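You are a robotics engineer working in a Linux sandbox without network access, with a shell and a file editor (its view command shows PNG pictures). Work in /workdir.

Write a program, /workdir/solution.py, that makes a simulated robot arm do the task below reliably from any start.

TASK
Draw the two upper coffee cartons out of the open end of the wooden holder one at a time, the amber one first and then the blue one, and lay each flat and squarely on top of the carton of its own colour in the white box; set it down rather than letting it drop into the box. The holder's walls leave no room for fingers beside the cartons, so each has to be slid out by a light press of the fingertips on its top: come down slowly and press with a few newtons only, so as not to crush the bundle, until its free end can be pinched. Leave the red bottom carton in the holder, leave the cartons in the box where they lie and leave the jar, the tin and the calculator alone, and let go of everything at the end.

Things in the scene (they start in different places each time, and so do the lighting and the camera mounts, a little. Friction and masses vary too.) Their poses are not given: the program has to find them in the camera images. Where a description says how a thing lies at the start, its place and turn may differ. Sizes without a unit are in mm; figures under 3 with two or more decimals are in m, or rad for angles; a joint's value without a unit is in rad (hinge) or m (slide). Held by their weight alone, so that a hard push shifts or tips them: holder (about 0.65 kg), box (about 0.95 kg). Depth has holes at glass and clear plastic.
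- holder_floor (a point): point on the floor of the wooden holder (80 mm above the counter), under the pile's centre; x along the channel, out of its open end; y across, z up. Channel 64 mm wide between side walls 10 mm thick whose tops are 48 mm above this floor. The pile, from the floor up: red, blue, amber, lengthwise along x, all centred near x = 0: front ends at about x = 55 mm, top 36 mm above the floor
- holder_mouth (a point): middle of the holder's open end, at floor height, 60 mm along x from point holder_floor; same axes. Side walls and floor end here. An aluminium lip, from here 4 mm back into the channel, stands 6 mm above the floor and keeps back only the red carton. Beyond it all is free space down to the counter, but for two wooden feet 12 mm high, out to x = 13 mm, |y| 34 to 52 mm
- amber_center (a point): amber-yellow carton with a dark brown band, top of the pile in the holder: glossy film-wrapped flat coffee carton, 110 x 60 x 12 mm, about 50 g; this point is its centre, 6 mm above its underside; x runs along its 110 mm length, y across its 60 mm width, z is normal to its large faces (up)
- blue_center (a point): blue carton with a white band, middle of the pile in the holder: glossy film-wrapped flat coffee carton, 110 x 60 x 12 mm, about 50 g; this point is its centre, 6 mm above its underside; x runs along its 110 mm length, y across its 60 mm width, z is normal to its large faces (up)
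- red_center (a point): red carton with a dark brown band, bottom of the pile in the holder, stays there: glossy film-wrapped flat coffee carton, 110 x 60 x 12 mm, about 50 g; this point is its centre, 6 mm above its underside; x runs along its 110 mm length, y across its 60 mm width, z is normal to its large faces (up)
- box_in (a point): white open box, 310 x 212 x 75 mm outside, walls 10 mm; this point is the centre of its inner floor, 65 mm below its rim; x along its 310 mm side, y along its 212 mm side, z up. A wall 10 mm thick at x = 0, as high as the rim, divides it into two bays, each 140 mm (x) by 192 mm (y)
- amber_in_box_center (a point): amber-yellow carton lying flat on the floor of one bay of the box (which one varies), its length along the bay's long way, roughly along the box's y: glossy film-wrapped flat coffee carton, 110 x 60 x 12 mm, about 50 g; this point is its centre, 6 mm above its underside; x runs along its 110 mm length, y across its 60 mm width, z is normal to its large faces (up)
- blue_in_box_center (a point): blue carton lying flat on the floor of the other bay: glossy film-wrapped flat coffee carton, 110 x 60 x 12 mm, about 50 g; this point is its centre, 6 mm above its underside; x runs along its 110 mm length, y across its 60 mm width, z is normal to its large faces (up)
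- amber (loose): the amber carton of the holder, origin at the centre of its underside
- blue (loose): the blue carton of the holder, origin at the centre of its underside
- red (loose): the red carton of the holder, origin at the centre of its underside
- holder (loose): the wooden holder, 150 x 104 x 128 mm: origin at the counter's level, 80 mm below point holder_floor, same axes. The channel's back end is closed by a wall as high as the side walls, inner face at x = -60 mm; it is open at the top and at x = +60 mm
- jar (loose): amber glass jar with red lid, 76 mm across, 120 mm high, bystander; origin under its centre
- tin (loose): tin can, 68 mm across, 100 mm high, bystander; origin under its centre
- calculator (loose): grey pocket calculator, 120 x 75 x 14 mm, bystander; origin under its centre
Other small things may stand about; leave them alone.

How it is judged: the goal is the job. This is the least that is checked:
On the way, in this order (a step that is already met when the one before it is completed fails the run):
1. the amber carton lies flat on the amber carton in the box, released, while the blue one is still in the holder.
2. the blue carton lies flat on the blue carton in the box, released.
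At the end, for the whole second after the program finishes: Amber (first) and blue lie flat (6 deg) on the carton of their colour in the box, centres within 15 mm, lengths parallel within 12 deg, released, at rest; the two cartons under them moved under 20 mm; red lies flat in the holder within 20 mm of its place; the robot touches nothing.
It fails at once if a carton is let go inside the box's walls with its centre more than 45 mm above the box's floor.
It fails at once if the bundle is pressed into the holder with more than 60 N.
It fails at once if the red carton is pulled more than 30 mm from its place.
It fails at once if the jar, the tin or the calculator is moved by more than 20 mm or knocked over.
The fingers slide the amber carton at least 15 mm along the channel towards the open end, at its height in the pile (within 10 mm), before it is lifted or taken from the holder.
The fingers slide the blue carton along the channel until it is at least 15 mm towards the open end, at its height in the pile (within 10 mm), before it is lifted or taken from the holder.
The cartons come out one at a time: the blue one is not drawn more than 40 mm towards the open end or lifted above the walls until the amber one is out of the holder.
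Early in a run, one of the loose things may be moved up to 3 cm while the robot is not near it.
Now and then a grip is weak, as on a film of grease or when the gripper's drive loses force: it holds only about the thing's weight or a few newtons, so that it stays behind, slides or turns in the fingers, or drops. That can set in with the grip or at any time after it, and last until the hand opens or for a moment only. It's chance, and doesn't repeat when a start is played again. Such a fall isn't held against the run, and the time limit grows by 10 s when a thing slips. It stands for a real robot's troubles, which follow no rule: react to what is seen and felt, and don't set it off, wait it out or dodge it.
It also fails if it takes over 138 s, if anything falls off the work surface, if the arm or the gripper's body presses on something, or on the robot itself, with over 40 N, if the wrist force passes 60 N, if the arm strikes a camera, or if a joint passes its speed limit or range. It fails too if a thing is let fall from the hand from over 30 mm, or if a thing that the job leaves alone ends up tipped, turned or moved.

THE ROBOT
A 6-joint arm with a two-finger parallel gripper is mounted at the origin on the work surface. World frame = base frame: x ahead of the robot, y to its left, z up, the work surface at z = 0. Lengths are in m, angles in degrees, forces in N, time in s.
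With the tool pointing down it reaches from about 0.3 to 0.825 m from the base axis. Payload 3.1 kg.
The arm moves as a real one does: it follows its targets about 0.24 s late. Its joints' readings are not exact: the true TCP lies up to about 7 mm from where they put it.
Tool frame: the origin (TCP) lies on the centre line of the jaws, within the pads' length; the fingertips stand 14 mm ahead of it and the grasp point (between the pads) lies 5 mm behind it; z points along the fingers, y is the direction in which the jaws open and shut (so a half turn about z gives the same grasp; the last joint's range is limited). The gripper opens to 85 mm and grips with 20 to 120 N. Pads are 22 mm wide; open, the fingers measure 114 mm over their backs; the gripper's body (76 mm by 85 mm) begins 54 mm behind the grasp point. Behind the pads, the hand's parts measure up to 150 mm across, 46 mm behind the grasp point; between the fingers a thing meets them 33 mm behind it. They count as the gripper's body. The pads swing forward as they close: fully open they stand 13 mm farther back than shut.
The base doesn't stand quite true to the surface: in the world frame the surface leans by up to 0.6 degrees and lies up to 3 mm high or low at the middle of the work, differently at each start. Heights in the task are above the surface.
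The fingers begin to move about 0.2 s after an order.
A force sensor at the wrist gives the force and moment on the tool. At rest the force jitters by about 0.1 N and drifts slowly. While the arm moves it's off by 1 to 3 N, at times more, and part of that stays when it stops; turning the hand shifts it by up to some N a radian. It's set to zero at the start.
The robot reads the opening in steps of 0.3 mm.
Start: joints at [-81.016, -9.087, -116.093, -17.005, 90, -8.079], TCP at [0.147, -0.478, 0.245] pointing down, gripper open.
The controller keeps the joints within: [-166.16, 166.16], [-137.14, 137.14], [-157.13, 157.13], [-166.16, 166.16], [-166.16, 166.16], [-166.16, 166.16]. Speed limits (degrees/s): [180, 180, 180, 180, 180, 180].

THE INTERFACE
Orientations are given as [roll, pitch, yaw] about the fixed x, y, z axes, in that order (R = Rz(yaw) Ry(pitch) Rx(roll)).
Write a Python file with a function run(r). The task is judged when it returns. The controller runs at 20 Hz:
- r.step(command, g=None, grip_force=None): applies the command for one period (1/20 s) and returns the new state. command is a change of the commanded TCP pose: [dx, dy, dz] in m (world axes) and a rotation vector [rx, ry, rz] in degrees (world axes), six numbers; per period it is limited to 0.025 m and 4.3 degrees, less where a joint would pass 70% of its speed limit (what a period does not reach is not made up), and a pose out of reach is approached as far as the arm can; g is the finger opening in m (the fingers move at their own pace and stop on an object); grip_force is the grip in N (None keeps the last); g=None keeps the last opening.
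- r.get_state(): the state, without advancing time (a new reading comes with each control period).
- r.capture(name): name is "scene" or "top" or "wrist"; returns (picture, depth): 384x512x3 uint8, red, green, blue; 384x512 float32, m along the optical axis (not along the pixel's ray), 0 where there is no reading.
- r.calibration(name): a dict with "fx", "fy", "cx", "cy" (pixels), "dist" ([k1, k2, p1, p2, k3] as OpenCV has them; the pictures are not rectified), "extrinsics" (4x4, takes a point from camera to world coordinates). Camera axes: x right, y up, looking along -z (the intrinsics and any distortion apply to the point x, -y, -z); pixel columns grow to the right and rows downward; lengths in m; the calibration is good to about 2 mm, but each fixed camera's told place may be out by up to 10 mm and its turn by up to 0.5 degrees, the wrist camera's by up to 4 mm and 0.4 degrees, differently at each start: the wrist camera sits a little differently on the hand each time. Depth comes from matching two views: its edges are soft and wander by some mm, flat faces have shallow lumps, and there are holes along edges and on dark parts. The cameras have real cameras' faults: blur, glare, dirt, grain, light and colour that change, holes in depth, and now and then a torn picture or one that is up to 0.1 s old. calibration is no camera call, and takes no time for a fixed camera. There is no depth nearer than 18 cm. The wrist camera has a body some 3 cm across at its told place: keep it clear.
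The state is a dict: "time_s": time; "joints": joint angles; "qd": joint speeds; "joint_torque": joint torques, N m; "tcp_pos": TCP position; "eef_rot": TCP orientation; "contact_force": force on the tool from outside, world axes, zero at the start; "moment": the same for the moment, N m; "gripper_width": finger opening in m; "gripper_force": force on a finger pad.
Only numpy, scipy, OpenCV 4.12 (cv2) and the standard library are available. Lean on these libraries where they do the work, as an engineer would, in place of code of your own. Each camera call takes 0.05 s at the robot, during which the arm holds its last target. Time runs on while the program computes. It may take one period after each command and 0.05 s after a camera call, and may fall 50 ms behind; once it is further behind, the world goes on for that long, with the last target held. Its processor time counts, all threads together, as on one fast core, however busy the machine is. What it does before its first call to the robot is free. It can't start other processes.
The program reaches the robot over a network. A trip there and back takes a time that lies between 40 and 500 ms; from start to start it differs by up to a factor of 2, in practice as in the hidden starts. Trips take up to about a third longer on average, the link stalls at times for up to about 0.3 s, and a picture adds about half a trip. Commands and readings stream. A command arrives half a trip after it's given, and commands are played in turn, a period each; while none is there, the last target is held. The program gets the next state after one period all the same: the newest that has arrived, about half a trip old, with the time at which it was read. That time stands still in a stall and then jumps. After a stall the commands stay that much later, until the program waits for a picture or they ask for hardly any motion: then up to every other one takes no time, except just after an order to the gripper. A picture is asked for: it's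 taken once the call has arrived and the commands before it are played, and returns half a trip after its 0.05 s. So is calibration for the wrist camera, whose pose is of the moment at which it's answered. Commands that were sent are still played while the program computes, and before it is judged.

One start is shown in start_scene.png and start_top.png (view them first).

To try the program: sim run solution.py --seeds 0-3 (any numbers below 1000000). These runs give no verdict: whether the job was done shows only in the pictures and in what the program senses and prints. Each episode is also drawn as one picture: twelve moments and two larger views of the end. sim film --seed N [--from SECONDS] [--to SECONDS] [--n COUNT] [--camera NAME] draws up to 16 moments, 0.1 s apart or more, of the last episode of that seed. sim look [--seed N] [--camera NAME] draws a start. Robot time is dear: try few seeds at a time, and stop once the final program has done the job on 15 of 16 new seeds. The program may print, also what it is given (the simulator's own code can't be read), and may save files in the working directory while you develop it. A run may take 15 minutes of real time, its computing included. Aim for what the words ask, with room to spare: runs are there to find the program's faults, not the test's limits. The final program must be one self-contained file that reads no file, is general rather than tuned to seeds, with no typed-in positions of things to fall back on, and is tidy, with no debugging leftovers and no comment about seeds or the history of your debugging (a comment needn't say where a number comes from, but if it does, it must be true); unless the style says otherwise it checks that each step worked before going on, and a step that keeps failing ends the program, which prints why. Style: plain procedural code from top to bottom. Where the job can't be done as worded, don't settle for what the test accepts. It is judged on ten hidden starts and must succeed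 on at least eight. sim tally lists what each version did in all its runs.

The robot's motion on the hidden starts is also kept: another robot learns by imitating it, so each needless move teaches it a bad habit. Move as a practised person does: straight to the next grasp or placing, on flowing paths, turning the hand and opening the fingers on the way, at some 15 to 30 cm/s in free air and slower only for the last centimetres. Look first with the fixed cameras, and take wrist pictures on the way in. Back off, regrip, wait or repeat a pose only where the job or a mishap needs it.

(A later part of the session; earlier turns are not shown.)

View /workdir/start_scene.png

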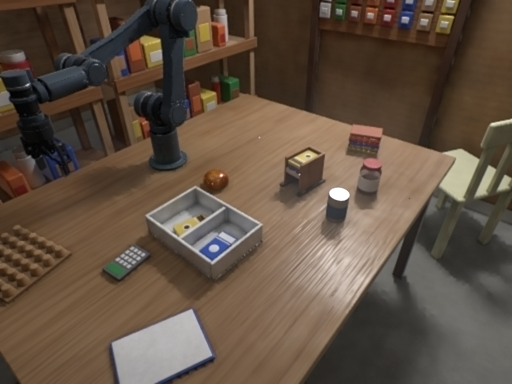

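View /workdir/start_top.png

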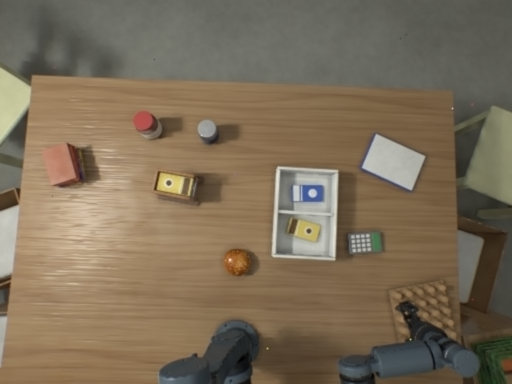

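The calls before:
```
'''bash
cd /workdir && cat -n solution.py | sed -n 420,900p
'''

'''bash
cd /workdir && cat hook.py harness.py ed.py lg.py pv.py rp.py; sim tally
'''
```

```text
   420	def find_held(view, colour, hand, held):
   421	    """The carton between the pads, which may have swung down about them, or None."""
   422	    carton = find_carton(view, colour, hand @ held, 15 * MM, 4, 4)
   423	    if carton is not None:
   424	        return carton
   425	    swung = [hand @ frame(pitch=-swing) @ held for swing in range(-30, 101, 10)]
   426	    scores = [match_carton(view, colour, pose, 24 * MM, (0, 180))[0] for pose in swung]
   427	    for i in np.argsort(scores)[::-1][:4]:
   428	        carton = find_carton(view, colour, swung[i], 24 * MM, 8, 8)
   429	        if carton is not None:
   430	            return carton
   431	    return None
   432	
   433	
   434	def find_stray(view, scene, colour):
   435	    """The loose carton of this colour, lying anywhere and anyhow about the holder and the box, or None."""
   436	    points, valid = point_cloud(view), view.depth > 0
   437	    reach = np.min([np.linalg.norm(points[:, :2] - T[:2, 3], axis=1) for T in (scene.holder, scene.box)], axis=0)
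   438	    near = (reach < 0.3) & (abs(points[:, 2] - 0.07) < 0.085)
   439	    on_twin = (abs(apply(np.linalg.inv(scene.twins[colour]), points) + 7 * MM * UP) < [0.062, 0.037, 0.014]).all(1)
   440	    coloured = np.zeros(len(points), bool)
   441	    coloured[near] = tint(view.rgb[valid][near], colour) > 0.5
   442	    mask = np.zeros(valid.shape, np.uint8)
   443	    mask[valid] = coloured & ~on_twin
   444	    mask = cv2.morphologyEx(mask, cv2.MORPH_OPEN, np.ones((3, 3)))
   445	    labels = cv2.connectedComponents(cv2.dilate(mask, np.ones((5, 5))))[1][valid] * mask[valid]
   446	    sizes = np.bincount(labels)[1:]
   447	    for label in np.argsort(sizes)[::-1][:3]:
   448	        face = points[labels == label + 1]
   449	        if len(face) < 150:
   450	            break
   451	        for _ in range(4):
   452	            centre = face.mean(0)
   453	            normal = np.linalg.svd(face - centre, full_matrices=False)[2][2]
   454	            off = abs((face - centre) @ normal)
   455	            face = face[off <= np.percentile(off, 85)]
   456	        plane = frame(centre)
   457	        plane[:3, :3] = Rotation.align_vectors(normal * np.sign(normal @ (view.pose[:3, 3] - centre)), UP)[0].as_matrix()
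   458	        guess = match_carton(view, colour, plane, 36 * MM, range(0, 360, 8))[1]
   459	        carton = find_carton(view, colour, guess, 45 * MM, 4, 3)
   460	        if carton is not None:
   461	            return carton
   462	    return None
   463	
   464	
   465	# ---------------------------------------------------------------- the arm
   466	
   467	def hand_pose(arm):
   468	    return frame(arm.state['tcp_pos'], *arm.state['eef_rot'][::-1]) @ TOOL_IN_HAND
   469	
   470	
   471	def wrist_angle(T):
   472	    """The last joint's angle, give or take whole turns, with the hand at T."""
   473	    x, y = T[:2, 3]
   474	    return np.degrees(np.arctan2(y, x) - np.arcsin(70 * MM / np.hypot(x, y))) - yaw_of(T) - 180
   475	
   476	
   477	def reachable(T):
   478	    return abs(wrap(wrist_angle(T))) < 162 and 0.24 < np.hypot(*T[:2, 3]) < 0.825
   479	
   480	
   481	def target_of(T):
   482	    """A hand pose as x, y, z, yaw, pitch, roll, with the yaw wound to suit the last joint."""
   483	    roll, pitch, yaw = Rotation.from_matrix(T[:3, :3]).as_euler('xyz', degrees=True)
   484	    return np.r_[T[:3, 3], yaw + 360 * round(wrist_angle(T) / 360), pitch, roll]
   485	
   486	
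   487	def pose_of(target):
   488	    return frame(target[:3], *target[3:])
   489	
   490	
   491	def turn_to(arm, T):
   492	    return abs(target_of(T)[3] - arm.target[3])
   493	
   494	
   495	def step(arm, target, opening=None):
   496	    """Command a target, in as many periods as the controller's limit on a step asks for."""
   497	    periods = int(np.linalg.norm(target[:3] - arm.target[:3]) / (20 * MM)) + 1
   498	    for goal in np.linspace(arm.target, target, periods + 1)[1:]:
   499	        turn = Rotation.from_matrix(pose_of(goal)[:3, :3] @ pose_of(arm.target)[:3, :3].T).as_rotvec(degrees=True)
   500	        command = [*(goal[:3] - arm.target[:3]), *turn]
   501	        arm.before, arm.state = arm.state, arm.robot.step(command, opening, None if opening is None else GRIP_FORCE)
   502	        arm.target = goal
   503	
   504	
   505	def nudge(arm, shift, opening=None):
   506	    step(arm, arm.target + np.r_[shift, 0, 0, 0], opening)
   507	
   508	
   509	def wait(arm, periods, until=None):
   510	    """Hold the target for some periods, or until `until()` holds. Returns whether it did."""
   511	    for _ in range(periods):
   512	        step(arm, arm.target)
   513	        if until and until():
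   514	            return True
   515	    return False
   516	
   517	
   518	def move(arm, legs, until=None, flow=False):
   519	    """Glide through legs of (pose, speed[, opening ordered as the leg begins]), rounding the corners.
   520	    With `flow` the hand is left under way. Stops early and returns False once `until()` holds."""
   521	    targets, times, orders = [arm.target], [0.0], {}
   522	    for pose, speed, *opening in legs:
   523	        target = target_of(pose)
   524	        if opening:
   525	            orders[round(times[-1] / DT) + 4 * (len(times) > 1)] = opening[0]
   526	        change = target - targets[-1]
   527	        times.append(times[-1] + max(np.linalg.norm(change[:3]) / speed, np.linalg.norm(change[3:]) / TURN_RATE, 1e-3))
   528	        targets.append(target)
   529	    window = np.hanning(11)[1:-1]
   530	    clock = np.arange(-3, times[-1] / DT + 5) * DT
   531	    path = np.array([np.interp(clock, times, column) for column in np.array(targets).T]).T
   532	    path = convolve1d(path, window / window.sum(), axis=0, mode='nearest')
   533	    for i, target in enumerate(path[:-4] if flow else path):
   534	        step(arm, target, orders.get(i))
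   535	        if until and until():
   536	            return False
   537	    return True
   538	
   539	
   540	def felt(arm):
   541	    """The change of the wrist force since the last picture, when the hand stood free.
   542	    The smaller of the last two readings is taken, to be rid of spikes."""
   543	    return min((state['contact_force'] - arm.rest for state in (arm.state, arm.before)), key=np.linalg.norm)
   544	
   545	
   546	def back_off(arm, height):
   547	    """Take the pressure off at once and go straight up."""
   548	    nudge(arm, arm.state['tcp_pos'] - arm.target[:3])
   549	    move(arm, [(raised(pose_of(arm.target), height - arm.target[2]), BRISK)])
   550	
   551	
   552	def descend(arm, legs):
   553	    """Move down among things. Stops and returns False on meeting one."""
   554	    return move(arm, legs, lambda: np.linalg.norm(felt(arm)) > 10)
   555	
   556	
   557	def touch_down(arm, lowest, force):
   558	    """Creep down until the wrist feels `force` or the target is at `lowest`, and stay there."""
   559	    def touching():
   560	        creeping = arm.state['tcp_pos'][2] - arm.target[2] < 4.5 * MM   # a faster arm misreads small forces
   561	        return felt(arm)[2] > (force if creeping else 7)
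   562	
   563	    while arm.target[2] > lowest and not touching():
   564	        nudge(arm, -CREEP * DT * UP)
   565	    if touching() or wait(arm, 12, touching):
   566	        nudge(arm, (arm.state['tcp_pos'][2] - arm.target[2]) * UP)
   567	
   568	
   569	def holding(arm):
   570	    return 53 * MM < arm.state['gripper_width'] < 65 * MM
   571	
   572	
   573	def pinch(arm):
   574	    """Close the fingers. Returns whether they have a carton between them."""
   575	    nudge(arm, 0 * UP, SQUEEZE)
   576	    wait(arm, 30, lambda: holding(arm) and arm.state['gripper_force'] > GRIP_FORCE / 2)
   577	    return holding(arm)
   578	
   579	
   580	def let_go(arm, opening):
   581	    nudge(arm, 0 * UP, opening)
   582	    wait(arm, 5)
   583	
   584	
   585	def look(arm):
   586	    """A wrist picture, once the arm has caught up with its target."""
   587	    wait(arm, 5)
   588	    for _ in range(4):
   589	        picture, depth = arm.robot.capture('wrist')
   590	        arm.state = arm.robot.get_state()
   591	        if max(abs(arm.state['qd'])) < 2.5:
   592	            break
   593	    if np.linalg.norm(arm.state['tcp_pos'] - arm.target[:3]) > 5 * MM:   # the controller has cut a command short
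   594	        arm.target = target_of(hand_pose(arm))
   595	    arm.before, arm.rest = arm.state, arm.state['contact_force']
   596	    arm.view = make_view(picture, depth, arm.calib, hand_pose(arm) @ arm.camera)
   597	    return arm.view
   598	
   599	
   600	def look_for(arm, find, *args, tries=3):
   601	    """Take wrist pictures until `find(view, *args)` makes something of one. Returns that, or None."""
   602	    for _ in range(tries):
   603	        found = find(look(arm), *args)
   604	        if found is not None:
   605	            return found
   606	    return None
   607	
   608	
   609	def need(found, what):
   610	    if found is None:
   611	        raise Failure(f'cannot find {what}')
   612	    return found
   613	
   614	
   615	def connect(robot):
   616	    """Start the arm's record, and find how the wrist camera sits from the open fingers in its picture."""
   617	    arm = SimpleNamespace(robot=robot, target=np.array(START), calib=robot.calibration('wrist'), view=None)
   618	    arm.before = arm.state = robot.get_state()
   619	    arm.rest = arm.state['contact_force']
   620	    arm.camera = relative(hand_pose(arm), arm.calib['extrinsics'])
   621	    for _ in range(3):
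   622	        view = make_view(*robot.capture('wrist'), arm.calib, arm.camera)
   623	        tool, share = fit_edges(view, TOOL_IN_HAND, FINGER_EDGES, (3, 3, 3, 0.01, 0.01, 0.1), (7, 4, 2))
   624	        if share > 0.6:
   625	            arm.camera = TOOL_IN_HAND @ relative(tool, arm.camera)
   626	            return arm
   627	    print('the fingers are not clear in the wrist picture; using the camera mount as told')
   628	    return arm
   629	
   630	
   631	# ---------------------------------------------------------------- out of the holder
   632	
   633	def stroke(arm, spot, distance):
   634	    """Stroke a carton with the shut fingertips from about `spot` on its top, `distance` along spot's x.
   635	    Returns the height of its top as felt.
   636	
   637	    The fingertips land while already moving the way of the stroke: a joint that reverses under
   638	    load lags by its friction, and that would press much harder than is wanted."""
   639	    spot = raised(spot, TIP_SHUT)
   640	    along = spot[:3, 0]
   641	
   642	    def press():
   643	        return max(2 * arm.state['gripper_force'], felt(arm)[2] - 3)
   644	
   645	    move(arm, [(spot @ frame([-12 * MM, 0, 40 * MM]), BRISK), (spot @ frame([-25 * MM, 0, 20 * MM]), 0.09),
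   646	               (spot @ frame([-26 * MM, 0, 6.5 * MM]), NEAR), (spot @ frame([-14 * MM, 0, 4.3 * MM]), SLIDE)],
   647	         lambda: press() > 3, flow=True)
   648	    slid, speed, sink = 0.0, 0.015, 0.6 * MM
   649	    for _ in range(200):
   650	        at = arm.state['tcp_pos']
   651	        if arm.target[2] < spot[2, 3] - 7 * MM or press() > 20:
   652	            break
   653	        if press() > 0.4:
   654	            give = MM * np.clip(press() - 5, 0, 4)   # the arm yields to the drag of a firmer press
   655	            left = distance + give - slid - (arm.target[:3] - at) @ along
   656	            if left < 0.2 * MM:
   657	                return at[2] - TIP_SHUT
   658	            speed = min(speed + 0.002, SLIDE, 0.005 + 3 * left)
   659	            sink += DT * np.clip(PRESS_FORCE - press(), -5, 1) / STIFFNESS
   660	            rise = np.clip(at[2] - sink - arm.target[2], -0.1 * MM, 0.3 * MM)
   661	        else:
   662	            speed = 0.012 if (arm.target[:3] - spot[:3, 3]) @ along < slid + 15 * MM else 0.0
   663	            rise = -CREEP * DT
   664	        nudge(arm, along * speed * DT + rise * UP)
   665	        if press() > 0.4:
   666	            slid += (arm.state['tcp_pos'] - at) @ along
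   667	    return None
   668	
   669	
   670	def in_holder(holder, colour, carton):
   671	    x, y, z = relative(holder, carton)[:3, 3]
   672	    return -7 * MM < x < 56 * MM and abs(y) < 8 * MM and abs(z + PILE_DEPTH[colour]) < 7 * MM and tilt_of(carton) < 6
   673	
   674	
   675	def find_in_holder(view, scene, colour):
   676	    """The holder and this colour's carton lying in it, or None."""
   677	    holder = find_holder(view, scene.holder)
   678	    if holder is None:
   679	        return None
   680	    carton = find_carton(view, colour, holder @ frame([22 * MM, 0, -PILE_DEPTH[colour]]), 30 * MM, 0)
   681	    return (holder, carton) if carton is not None and in_holder(holder, colour, carton) else None
   682	
   683	
   684	def draw_out(arm, scene, colour, stroked):
   685	    """Stroke a carton out of the holder, unless that is done, and pinch its free end.
   686	    Returns its pose in the hand and the legs that draw it clear, or None if it has left the holder."""
   687	    for _ in range(4):
   688	        move(arm, [(scene.holder @ frame([55 * MM, 0, 85 * MM]), FAST, SHUT)])
   689	        found = look_for(arm, find_in_holder, scene, colour)
   690	        if found is None:
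   691	            return None
   692	        scene.holder, carton = found
   693	        holder, depth = scene.holder.copy(), PILE_DEPTH[colour]
   694	        out = relative(holder, carton)[0, 3]
   695	        top = carton[2, 3] - SEEN_HIGH if scene.pile_top is None else scene.pile_top - depth
   696	        legs = []
   697	        if out < PINCHABLE + 7 * MM or not stroked:
   698	            distance = max(SLIDE_TO[colour] - out, min(17 * MM, 47 * MM - out), 3 * MM)
   699	            top = stroke(arm, level(holder, top) @ frame([max(out, 0) - 12 * MM, 0, 0]), distance - 1 * MM)
   700	            if top is None:
   701	                print(f'{colour}: the fingertips got no hold on it')
   702	                back_off(arm, holder[2, 3] + 40 * MM)
   703	                scene.pile_top = None
   704	                continue
   705	            scene.pile_top, stroked = top + depth, True
   706	            here = pose_of(arm.target)
   707	            legs = [(raised(here, 10 * MM), 0.04), (here @ frame([6 * MM, 0, depth + 10 * MM]), BRISK)]
   708	
   709	        grasp = level(holder, top - PINCH_DEPTH + TIP_HOLDING) @ frame([PINCH_AT, 0, 0])
   710	        move(arm, legs + [(grasp @ frame([2 * MM, 0, depth + 24 * MM]), BRISK, WIDE),
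   711	                          (grasp @ frame([2 * MM, 0, 18 * MM]), BRISK), (grasp, NEAR)])
   712	        carton = look_for(arm, find_carton, colour, level(holder, top) @ frame([30 * MM, 0, 0]), 34 * MM, 0)
   713	        if carton is not None and relative(holder, carton)[0, 3] > PINCHABLE:
   714	            held = relative(grasp, level(carton, top + SEEN_HIGH))
   715	            aside = apply(held, [-held[0, 3], 0, 0])[1]
   716	            if abs(aside) > 2 * MM:
   717	                grasp = grasp @ frame([0, aside, 0])
   718	                move(arm, [(grasp, NEAR)])
   719	            if pinch(arm):
   720	                # It rises as it is drawn, off the carton below and clear of whatever stands before the mouth.
   721	                rim = level(grasp, holder[2, 3])
   722	                return frame(held[:3, 3] * [1, 0, 1]), [
   723	                    (grasp @ frame([3 * MM, 0, 5 * MM]), SLIDE), (rim @ frame([16 * MM, 0, -8 * MM]), 0.08),
   724	                    (rim @ frame([80 * MM, 0, 8 * MM]), BRISK), (rim @ frame([105 * MM, 0, 40 * MM]), 0.2)]
   725	            let_go(arm, WIDE)
   726	        print(f'{colour}: could not pinch its free end')
   727	        move(arm, [(raised(grasp, depth + 30 * MM), BRISK)])
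   728	    raise Failure(f'cannot get the {colour} carton out of the holder')
   729	
   730	
   731	# ---------------------------------------------------------------- into the box
   732	
   733	def placing(arm, box, twin, held, margin=1 * MM):
   734	    """The hand pose that lays the held carton squarely on its twin.
   735	
   736	    The bay is barely wider than the knuckles. Where one would meet a wall, the hand rolls a little
   737	    about the carton's lower edge, or, if that costs less, turns to the twin's other end."""
   738	    bay = box @ frame([75 * MM * np.sign(relative(box, twin)[0, 3]), 0, 0])
   739	    options = []
   740	    for end, roll in product((0, 180), range(-12, 13)):
   741	        edge = frame([0, -30 * MM * np.sign(roll), -THICK])
   742	        carton = level(twin) @ frame(THICK * UP, end) @ edge @ frame(roll=roll) @ np.linalg.inv(edge)
   743	        hand = carton @ np.linalg.inv(held)
   744	        x, _, z = apply(relative(bay, hand), FINGERS).T
   745	        overlap = max(np.max(np.minimum(abs(x) - 70 * MM, BOX_RIM - z)) + margin, 0)
   746	        if reachable(hand):
   747	            options.append((3 * overlap / MM + abs(roll) + turn_to(arm, hand) / 20, len(options), hand))
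   748	    if not options:
   749	        raise Failure('the box is out of reach')
   750	    return min(options)[2]
   751	
   752	
   753	def carry(arm, legs):
   754	    """Carry the pinched carton along the legs. Returns whether it is still in the hand.
   755	    A grip that goes slack before the hand is under way is taken afresh."""
   756	    start = pose_of(arm.target)
   757	
   758	    def slack():
   759	        return arm.state['gripper_force'] < GRIP_FORCE / 3 and np.linalg.norm(arm.target[:3] - start[:3, 3]) < 25 * MM
   760	
   761	    for _ in range(4):
   762	        if move(arm, legs, lambda: slack() or not holding(arm)) or not slack():
   763	            return holding(arm)
   764	        print('the grip has gone slack, taking it afresh')
   765	        nudge(arm, 0 * UP, RELEASE)
   766	        move(arm, [(start, NEAR)])
   767	        wait(arm, 6)
   768	        if not pinch(arm):
   769	            return False
   770	    raise Failure('the grip keeps going slack')
   771	
   772	
   773	def way_down(arm, scene, twin, held, margin):
   774	    """The hand's pose at set-down, the force that tells it is reached, and the legs that lead to just above it."""
   775	    swing = np.degrees(np.arctan2(held[2, 0], held[0, 0]))
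   776	    if abs(swing) < 10:
   777	        place = placing(arm, scene.box, twin, held, margin)
   778	        return place, 1.5, [(raised(place, 60 * MM), 0.2), (raised(place, 28 * MM), BRISK), (raised(place, 5.5 * MM), NEAR)]
   779	    # Stand the carton's low end on the twin and come down on an arc about it, so that it swings back level.
   780	    print(f'the carton has swung {swing:.0f} degrees in the fingers')
   781	    pads = frame(-4 * MM * UP)
   782	    held = pads @ frame(pitch=swing) @ relative(pads, held)
   783	    place = placing(arm, scene.box, twin, held, margin)
   784	    end = apply(held, [-55 * MM * np.sign(swing), 0, -THICK]) - pads[:3, 3]
   785	    angles = np.linspace(swing, 4 * np.sign(swing), 10)
   786	    arc = [place @ frame(end - apply(frame(pitch=-angle), end)) for angle in angles]
   787	    return place, 4, [(level(arc[0], CARRY_HEIGHT), BRISK), (raised(arc[0], 15 * MM), BRISK)] + [(T, 0.04) for T in arc]
   788	
   789	
   790	def lay_in_box(arm, scene, colour, held, way_out):
   791	    """Carry the held carton to its twin, set it down and let go. Returns False if it was lost on the way."""
   792	    over = level(placing(arm, scene.box, scene.twins[colour], frame(held[:3, 3] * [1, 1, 0])), CARRY_HEIGHT)
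   793	    if not carry(arm, way_out + [(over, FAST)]):
   794	        return False
   795	    for margin in (1 * MM, 4 * MM, 7 * MM):
   796	        for _ in range(3):
   797	            carton = find_held(look(arm), colour, hand_pose(arm), held) if holding(arm) else None
   798	            if carton is not None:
   799	                break
   800	        if not holding(arm):
   801	            return False
   802	        held = relative(hand_pose(arm), need(carton, f'the {colour} carton in the hand'))
   803	        floor = floor_height(arm.view, scene, colour)
   804	        scene.box = find_box(arm.view, scene.box, floor)
   805	        place, force, legs = way_down(arm, scene, level(scene.twins[colour], floor + THICK), held, margin)
   806	        if descend(arm, legs):
   807	            touch_down(arm, place[2, 3] - 5 * MM, force)
   808	            if arm.state['tcp_pos'][2] < place[2, 3] + 9 * MM:
   809	                let_go(arm, RELEASE)
   810	                move(arm, [(raised(place, 15 * MM), NEAR), (level(place, 0.15), 0.18)])
   811	                return True
   812	        print(f'{colour}: met something on the way down')
   813	        back_off(arm, CARRY_HEIGHT)
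   814	    raise Failure(f'cannot get the {colour} carton down into the box')
   815	
   816	
   817	def find_laid(view, scene, colour):
   818	    """The carton if it lies flat and squarely on its twin, or None."""
   819	    twin = level(scene.twins[colour], floor_height(view, scene, colour) + THICK)
   820	    carton = find_carton(view, colour, raised(twin, THICK), 20 * MM, 8, 2)
   821	    if carton is None:
   822	        return None
   823	    off = relative(twin, carton)
   824	    square = np.hypot(*off[:2, 3]) < 8 * MM and abs(wrap(yaw_of(off), 180)) < 6
   825	    return carton if square and abs(off[2, 3] - THICK) < 5 * MM and tilt_of(off) < 4 else None
   826	
   827	
   828	# ---------------------------------------------------------------- after a slip
   829	
   830	def search(arm, scene, colour):
   831	    """Look for a carton that has left the hand; unless it is in the holder, end up with the camera above it."""
   832	    here = level(pose_of(arm.target), 0.22)
   833	    move(arm, [(level(here, max(arm.target[2], 0.15)), BRISK), (here, BRISK, WIDE)])
   834	    carton = find_stray(look(arm), scene, colour)
   835	    for spot in (scene.holder @ frame([0.17, 0, 0]), scene.bays[colour], scene.box):
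   836	        if carton is None:
   837	            move(arm, [(frame([*spot[:2, 3], 0.25], arm.target[3]) @ frame([60 * MM, 0, 0]), FAST)])
   838	            carton = find_stray(look(arm), scene, colour)
   839	    if in_holder(scene.holder, colour, need(carton, f'the {colour} carton')):
   840	        return carton
   841	    move(arm, [(frame([*carton[:2, 3], max(carton[2, 3] + 0.11, 0.19)], arm.target[3]) @ frame([70 * MM, 0, 0]), FAST)])
   842	    closer = find_carton(look(arm), colour, carton, 20 * MM, 8, 3)
   843	    return carton if closer is None else closer
   844	
   845	
   846	def surroundings(view, carton):
   847	    """A function that tells how far points clear everything round the carton."""
   848	    points = point_cloud(view)
   849	    own = (abs(apply(np.linalg.inv(carton), points) + 2 * MM * UP) < [0.058, 0.033, 0.009]).all(1)
   850	    base, half, cell = frame([*carton[:2, 3], -0.02]), 0.24, 2.5 * MM
   851	    heights = cv2.medianBlur(height_map(points[~own & (points[:, 2] < 0.16)], base, half, cell), 3)
   852	
   853	    def clearance(probes):
   854	        local = probes - base[:3, 3]
   855	        index = np.clip(np.round((local[..., :2] + half) / cell).astype(int), 0, len(heights) - 1)
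   856	        return np.min(local[..., 2] - heights[index[..., 1], index[..., 0]])
   857	    return clearance
   858	
   859	
   860	def free_grasp(arm, carton, clearance):
   861	    """The best pinch across a loose carton for which the hand has room, or None."""
   862	    options = []
   863	    for end, along, share in product((0, 180), (0, 12, -12, 24, 36, 44), (1, 0.5, 0)):
   864	        spot = carton @ frame(yaw=end) @ frame([along * MM, 0, -THICK / 2])
   865	        slope = np.degrees(np.arctan2(spot[2, 0], spot[2, 2]))
   866	        swing = slope * (1 - share)
   867	        grasp = spot @ frame(pitch=swing) @ frame((THICK / 2 - PINCH_DEPTH - SEEN_HIGH + TIP_HOLDING) * UP)
   868	        if tilt_of(grasp) > 45 or swing < -15 or not reachable(grasp):
   869	            continue
   870	        room = clearance(np.array([apply(grasp, HAND_UNDERSIDE + back * UP) for back in (0, 0.015, 0.03, 0.06)]))
   871	        if room > -1 * MM:
   872	            options.append((abs(along - 8) + abs(swing) + turn_to(arm, grasp) / 4 - 4 * min(room / MM, 5), len(options), grasp))
   873	    return min(options)[2] if options else None
   874	
   875	
   876	def bay_of(scene, carton):
   877	    """The colour of the bay that a carton has fallen into, or None."""
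   878	    x, y, z = relative(scene.box, carton)[:3, 3]
   879	    if abs(x) > 145 * MM or abs(y) > 96 * MM or z > BOX_RIM - THICK:
   880	        return None
   881	    return min(scene.bays, key=lambda colour: np.linalg.norm(scene.bays[colour][:2, 3] - carton[:2, 3]))
   882	
   883	
   884	def way_to_room(scene, carton, clearance):
   885	    """Where to press on a hemmed-in carton, and the shift that brings it into the open."""
   886	    bay = bay_of(scene, carton)
   887	    if bay:
   888	        # Pressed where it rests on the carton below, it tips flat and slides without pushing that one aside.
   889	        below = scene.twins.get(bay, scene.bays[bay])
   890	        spot = np.clip(relative(carton, below)[:3, 3], [-0.044, -0.023, 0], [0.044, 0.023, 0])
   891	        return apply(carton, spot), (below - carton)[:3, 3] * [1, 1, 0]
   892	    options = []
   893	    for heading in range(0, 360, 20):
   894	        way = frame(yaw=heading)[:3, 0]
   895	        swept = [apply(carton, CARTON_UNDERSIDE) + way * d + 6 * MM * UP for d in np.arange(5, 71, 5) * MM]
   896	        free = np.cumprod([clearance(probes) > 0 for probes in swept]).sum()
   897	        downhill, sideways = way @ carton[:3, 2], abs(way @ carton[:3, 1])
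   898	        options.append((free + 8 * downhill + 2 * sideways, heading, way * np.clip(3 * free, 15, 42) * MM))
   899	    return carton[:3, 3], max(options)[2]
   900
```

```text

import random
HK=dict(p0=None,n=0,done=0,dist=random.uniform(*RANGE),mode=MODE)
def HOOK(s,g,f):
    if not s.log or HK['done']>=TIMES: return g,f
    st=s.log[-1][2]
    if s.g!=SQUEEZE: HK['p0']=None; HK['n']=0; return g,f
    if HK['p0'] is None: HK['p0']=st['tcp_pos']
    if HK['n']==0 and np.linalg.norm(st['tcp_pos']-HK['p0'])>HK['dist']:
        HK['n']=1; HK['len']=random.randint(*LEN); print('%.1f HOOK %.2f %d'%(st['time_s'],HK['dist'],HK['len'])); return WIDTH,20
    if HK['n']:
        HK['n']+=1
        if HK['n']>HK['len']: HK['done']+=1; HK['p0']=np.array([9,9,9.]);HK['dist']=99; return SQUEEZE,40
    return g,f


import pickle, os, traceback, time
np.set_printoptions(precision=1, suppress=True, linewidth=220)
_run = run
G = {}
def fmt(x):
    if isinstance(x,np.ndarray) and x.shape==(4,4): return '<%s %.1f t%.1f>'%(x[:3,3]*1000,yaw_of(x),tilt_of(x))
    if isinstance(x,tuple): return ' '.join(fmt(y) for y in x if not isinstance(y,list))
    return '%.4f'%x if isinstance(x,(float,np.floating)) else str(x)
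def now(): return G['spy'].r.get_state()['time_s']
def trace(name, extra=None):
    f=globals()[name]
    def g(*a,**k):
        n=len(G['spy'].log); G['spy'].tag=name if name in('stroke','touch_down','pinch') else G['spy'].tag
        o=f(*a,**k); print('%.1f'%now(),name,extra(o,a,G['spy'].log[n:]) if extra and o is not None else fmt(o)); return o
    globals()[name]=g
trace('stroke',lambda o,a,L:'dz %.1f F %s'%((o-a[1][2,3])*1000,np.round([2*s['gripper_force'] for c,g,s in L[24::3]]).astype(int)))
trace('find_in_holder',lambda o,a,L:fmt((o[0],relative(*o))))
trace('draw_out');trace('find_stray');trace('search');trace('free_grasp');trace('pick_up');trace('way_to_room',lambda o,a,L:str((o[0]*1000,o[1]*1000)))
trace('find_held',lambda o,a,L:fmt(relative(a[2],o)))
_td=touch_down
def touch_down(arm,lo,f): _td(arm,lo,f); print('%.1f touch_down %.1f'%(now(),(arm.target[2]-lo)*1000-5),felt(arm))
trace('way_down',lambda o,a,L:fmt(o[0]))
trace('find_laid',lambda o,a,L:fmt(relative(a[1].twins[a[2]],o)))
class Spy:
    def __init__(s, r): s.r=r; s.log=[]; s.pics=[]; s.cal={}; s.g=None; s.hook=None; s.tag=''
    def step(s, c, g=None, f=None):
        if g is not None: s.g=g
        if s.hook: g,f=s.hook(s,g,f)
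        st=s.r.step(c,g,f); s.log.append((np.array(c),s.g,st)); return st
    def get_state(s): return s.r.get_state()
    def capture(s,n):
        im,d=s.r.capture(n); s.pics.append((n,im,d,s.r.get_state())); return im,d
    def calibration(s,n): s.cal[n]=s.r.calibration(n); return s.cal[n]
def run(r):
    spy=G['spy']=Spy(r); spy.hook=globals().get('HOOK')
    try: _run(spy)
    except BaseException: print(traceback.format_exc()[-500:])
    w=[(round(st['time_s'],1),round(st['gripper_force']),round(st['gripper_width']*1000)) for i,(c,g,st) in enumerate(spy.log) if i>25 and all(l[1]==SQUEEZE for l in spy.log[i-20:i+1]) and st['gripper_force']<30]
    if w: print('WEAK',len(w),w[::max(1,len(w)//5)])
    name='/workdir/data/r%d.pkl'%(time.time()*100%1e8); print('saved',name)
    pickle.dump((spy.log,spy.pics,spy.cal),open(name,'wb'))
s=open('solution.py').read()
def rep(a,b):
    global s
    assert s.count(a)==1,(s.count(a),a)
    s=s.replace(a,b)
def between(a,b,new):
    global s
    i=s.index(a);j=s.index(b,i);s=s[:i]+new+s[j:]
def save(): open('solution.py','w').write(s)
import pickle,numpy as np,sys
np.set_printoptions(precision=1,suppress=True,linewidth=200)
log,pics,cal=pickle.load(open(sys.argv[1],'rb'));a,b,k=float(sys.argv[2]),float(sys.argv[3]),int(sys.argv[4])
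p=np.array([.1467,-.478,.2453])
for i,(c,g,s) in enumerate(log):
    p=p+c[:3]
    if a<=s['time_s']<=b and i%k==0: print('%.2f'%s['time_s'],p*1000,s['tcp_pos']*1000,s['eef_rot'],s['contact_force'],g,'%.1f %.1f'%(s['gripper_width']*1000,s['gripper_force']),'q6 %.0f'%s['joints'][5])
print([(n,round(s['time_s'],2),round(abs(s['qd']).max(),1)) for n,im,d,s in pics])
import pickle,numpy as np,sys,cv2
log,pics,cal=pickle.load(open(sys.argv[1],'rb'))
idx=[int(i) for i in sys.argv[2:]] or range(len(pics))
L=[]
for i in idx:
    n,im,d,s=pics[i];x=im[...,::-1].copy();cv2.putText(x,'%d %s %.1f'%(i,n,s['time_s']),(5,20),0,.7,(0,255,0),2);L.append(x)
k=min(4,len(L))
while len(L)%k:L.append(L[0]*0)
cv2.imwrite('d.png',np.vstack([np.hstack(L[i:i+k]) for i in range(0,len(L),k)]))
from solution import *
import pickle,glob,sys
np.set_printoptions(precision=1,suppress=True,linewidth=200)
def tool(s): return frame(s['tcp_pos'],*s['eef_rot'][::-1])
def fmt(x): return None if x is None else '<%s %.1f t%.1f>'%(x[:3,3]*1000,yaw_of(x),tilt_of(x))
def load(f):
    log,pics,cal=pickle.load(open(f,'rb'))
    n,im,d,s=[p for p in pics if p[0]=='top'][-1 if len(pics)<8 else 0];S=survey(make_view(im,d,cal['top'],cal['top']['extrinsics']))
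    X=np.linalg.inv(tool(pics[0][3]))@cal['wrist']['extrinsics']
    T,sh=fit_edges(make_view(*pics[0][1:3],cal['wrist'],X),np.eye(4),FINGER_EDGES,(3,3,3,.01,.01,.1),(7,4,2));X=relative(T,X)
    V=[make_view(im,d,cal['wrist'],tool(s)@X) for n,im,d,s in pics]
    return S,V,pics,log
def big(v,k=2): return cv2.resize(v.rgb[...,::-1].astype('u1'),None,fx=k,fy=k,interpolation=cv2.INTER_CUBIC)
def draw(v,T,pts,im,k=2,c=(0,255,0)):
    for u in project(v,apply(T,pts[:,:3])): cv2.circle(im,tuple(((u+.5)*k).astype(int)),2,c,-1)
version 1, grab.py: 8 runs, on seeds 0-7; peak wrist force 1 N, highest fall 0 mm, largest shift of a thing to be left alone 0 mm
version 2, ex1.py: 2 runs, on seeds 0-1; peak wrist force 20 N, highest fall 26 mm, largest shift of a thing to be left alone 6 mm
version 3, dev.py: 4 runs, on seeds 0-3; peak wrist force 14 N, highest fall 0 mm, largest shift of a thing to be left alone 0 mm
version 4, dev.py: 4 runs, on seeds 0-3; peak wrist force 22 N, highest fall 28 mm, largest shift of a thing to be left alone 0 mm
version 5, dev.py: 8 runs, on seeds 0-7; peak wrist force 20 N, highest fall 0 mm, largest shift of a thing to be left alone 4 mm
version 6, dev.py: 8 runs, on seeds 8-15; peak wrist force 39 N, highest fall 1 mm, largest shift of a thing to be left alone 5 mm
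version 7, dev.py: 8 runs, on seeds 8-9,13-14,16-19; peak wrist force 61 N, highest fall 5 mm, largest shift of a thing to be left alone 13 mm
version 8, dev.py: 6 runs, on seeds 15-16,21,25,37,41; peak wrist force 16 N, highest fall 2 mm, largest shift of a thing to be left alone 9 mm
version 9, dev.py: 6 runs, on seeds 16,50-54; peak wrist force 16 N, highest fall 132 mm, largest shift of a thing to be left alone 38 mm
version 10, dev.py: 1 runs, on seeds 54; peak wrist force 11 N, highest fall 100 mm, largest shift of a thing to be left alone 38 mm
version 11, dev.py: 3 runs, on seeds 55-57; peak wrist force 13 N, highest fall 49 mm, largest shift of a thing to be left alone 28 mm
The program as it stands hasn't run.
```

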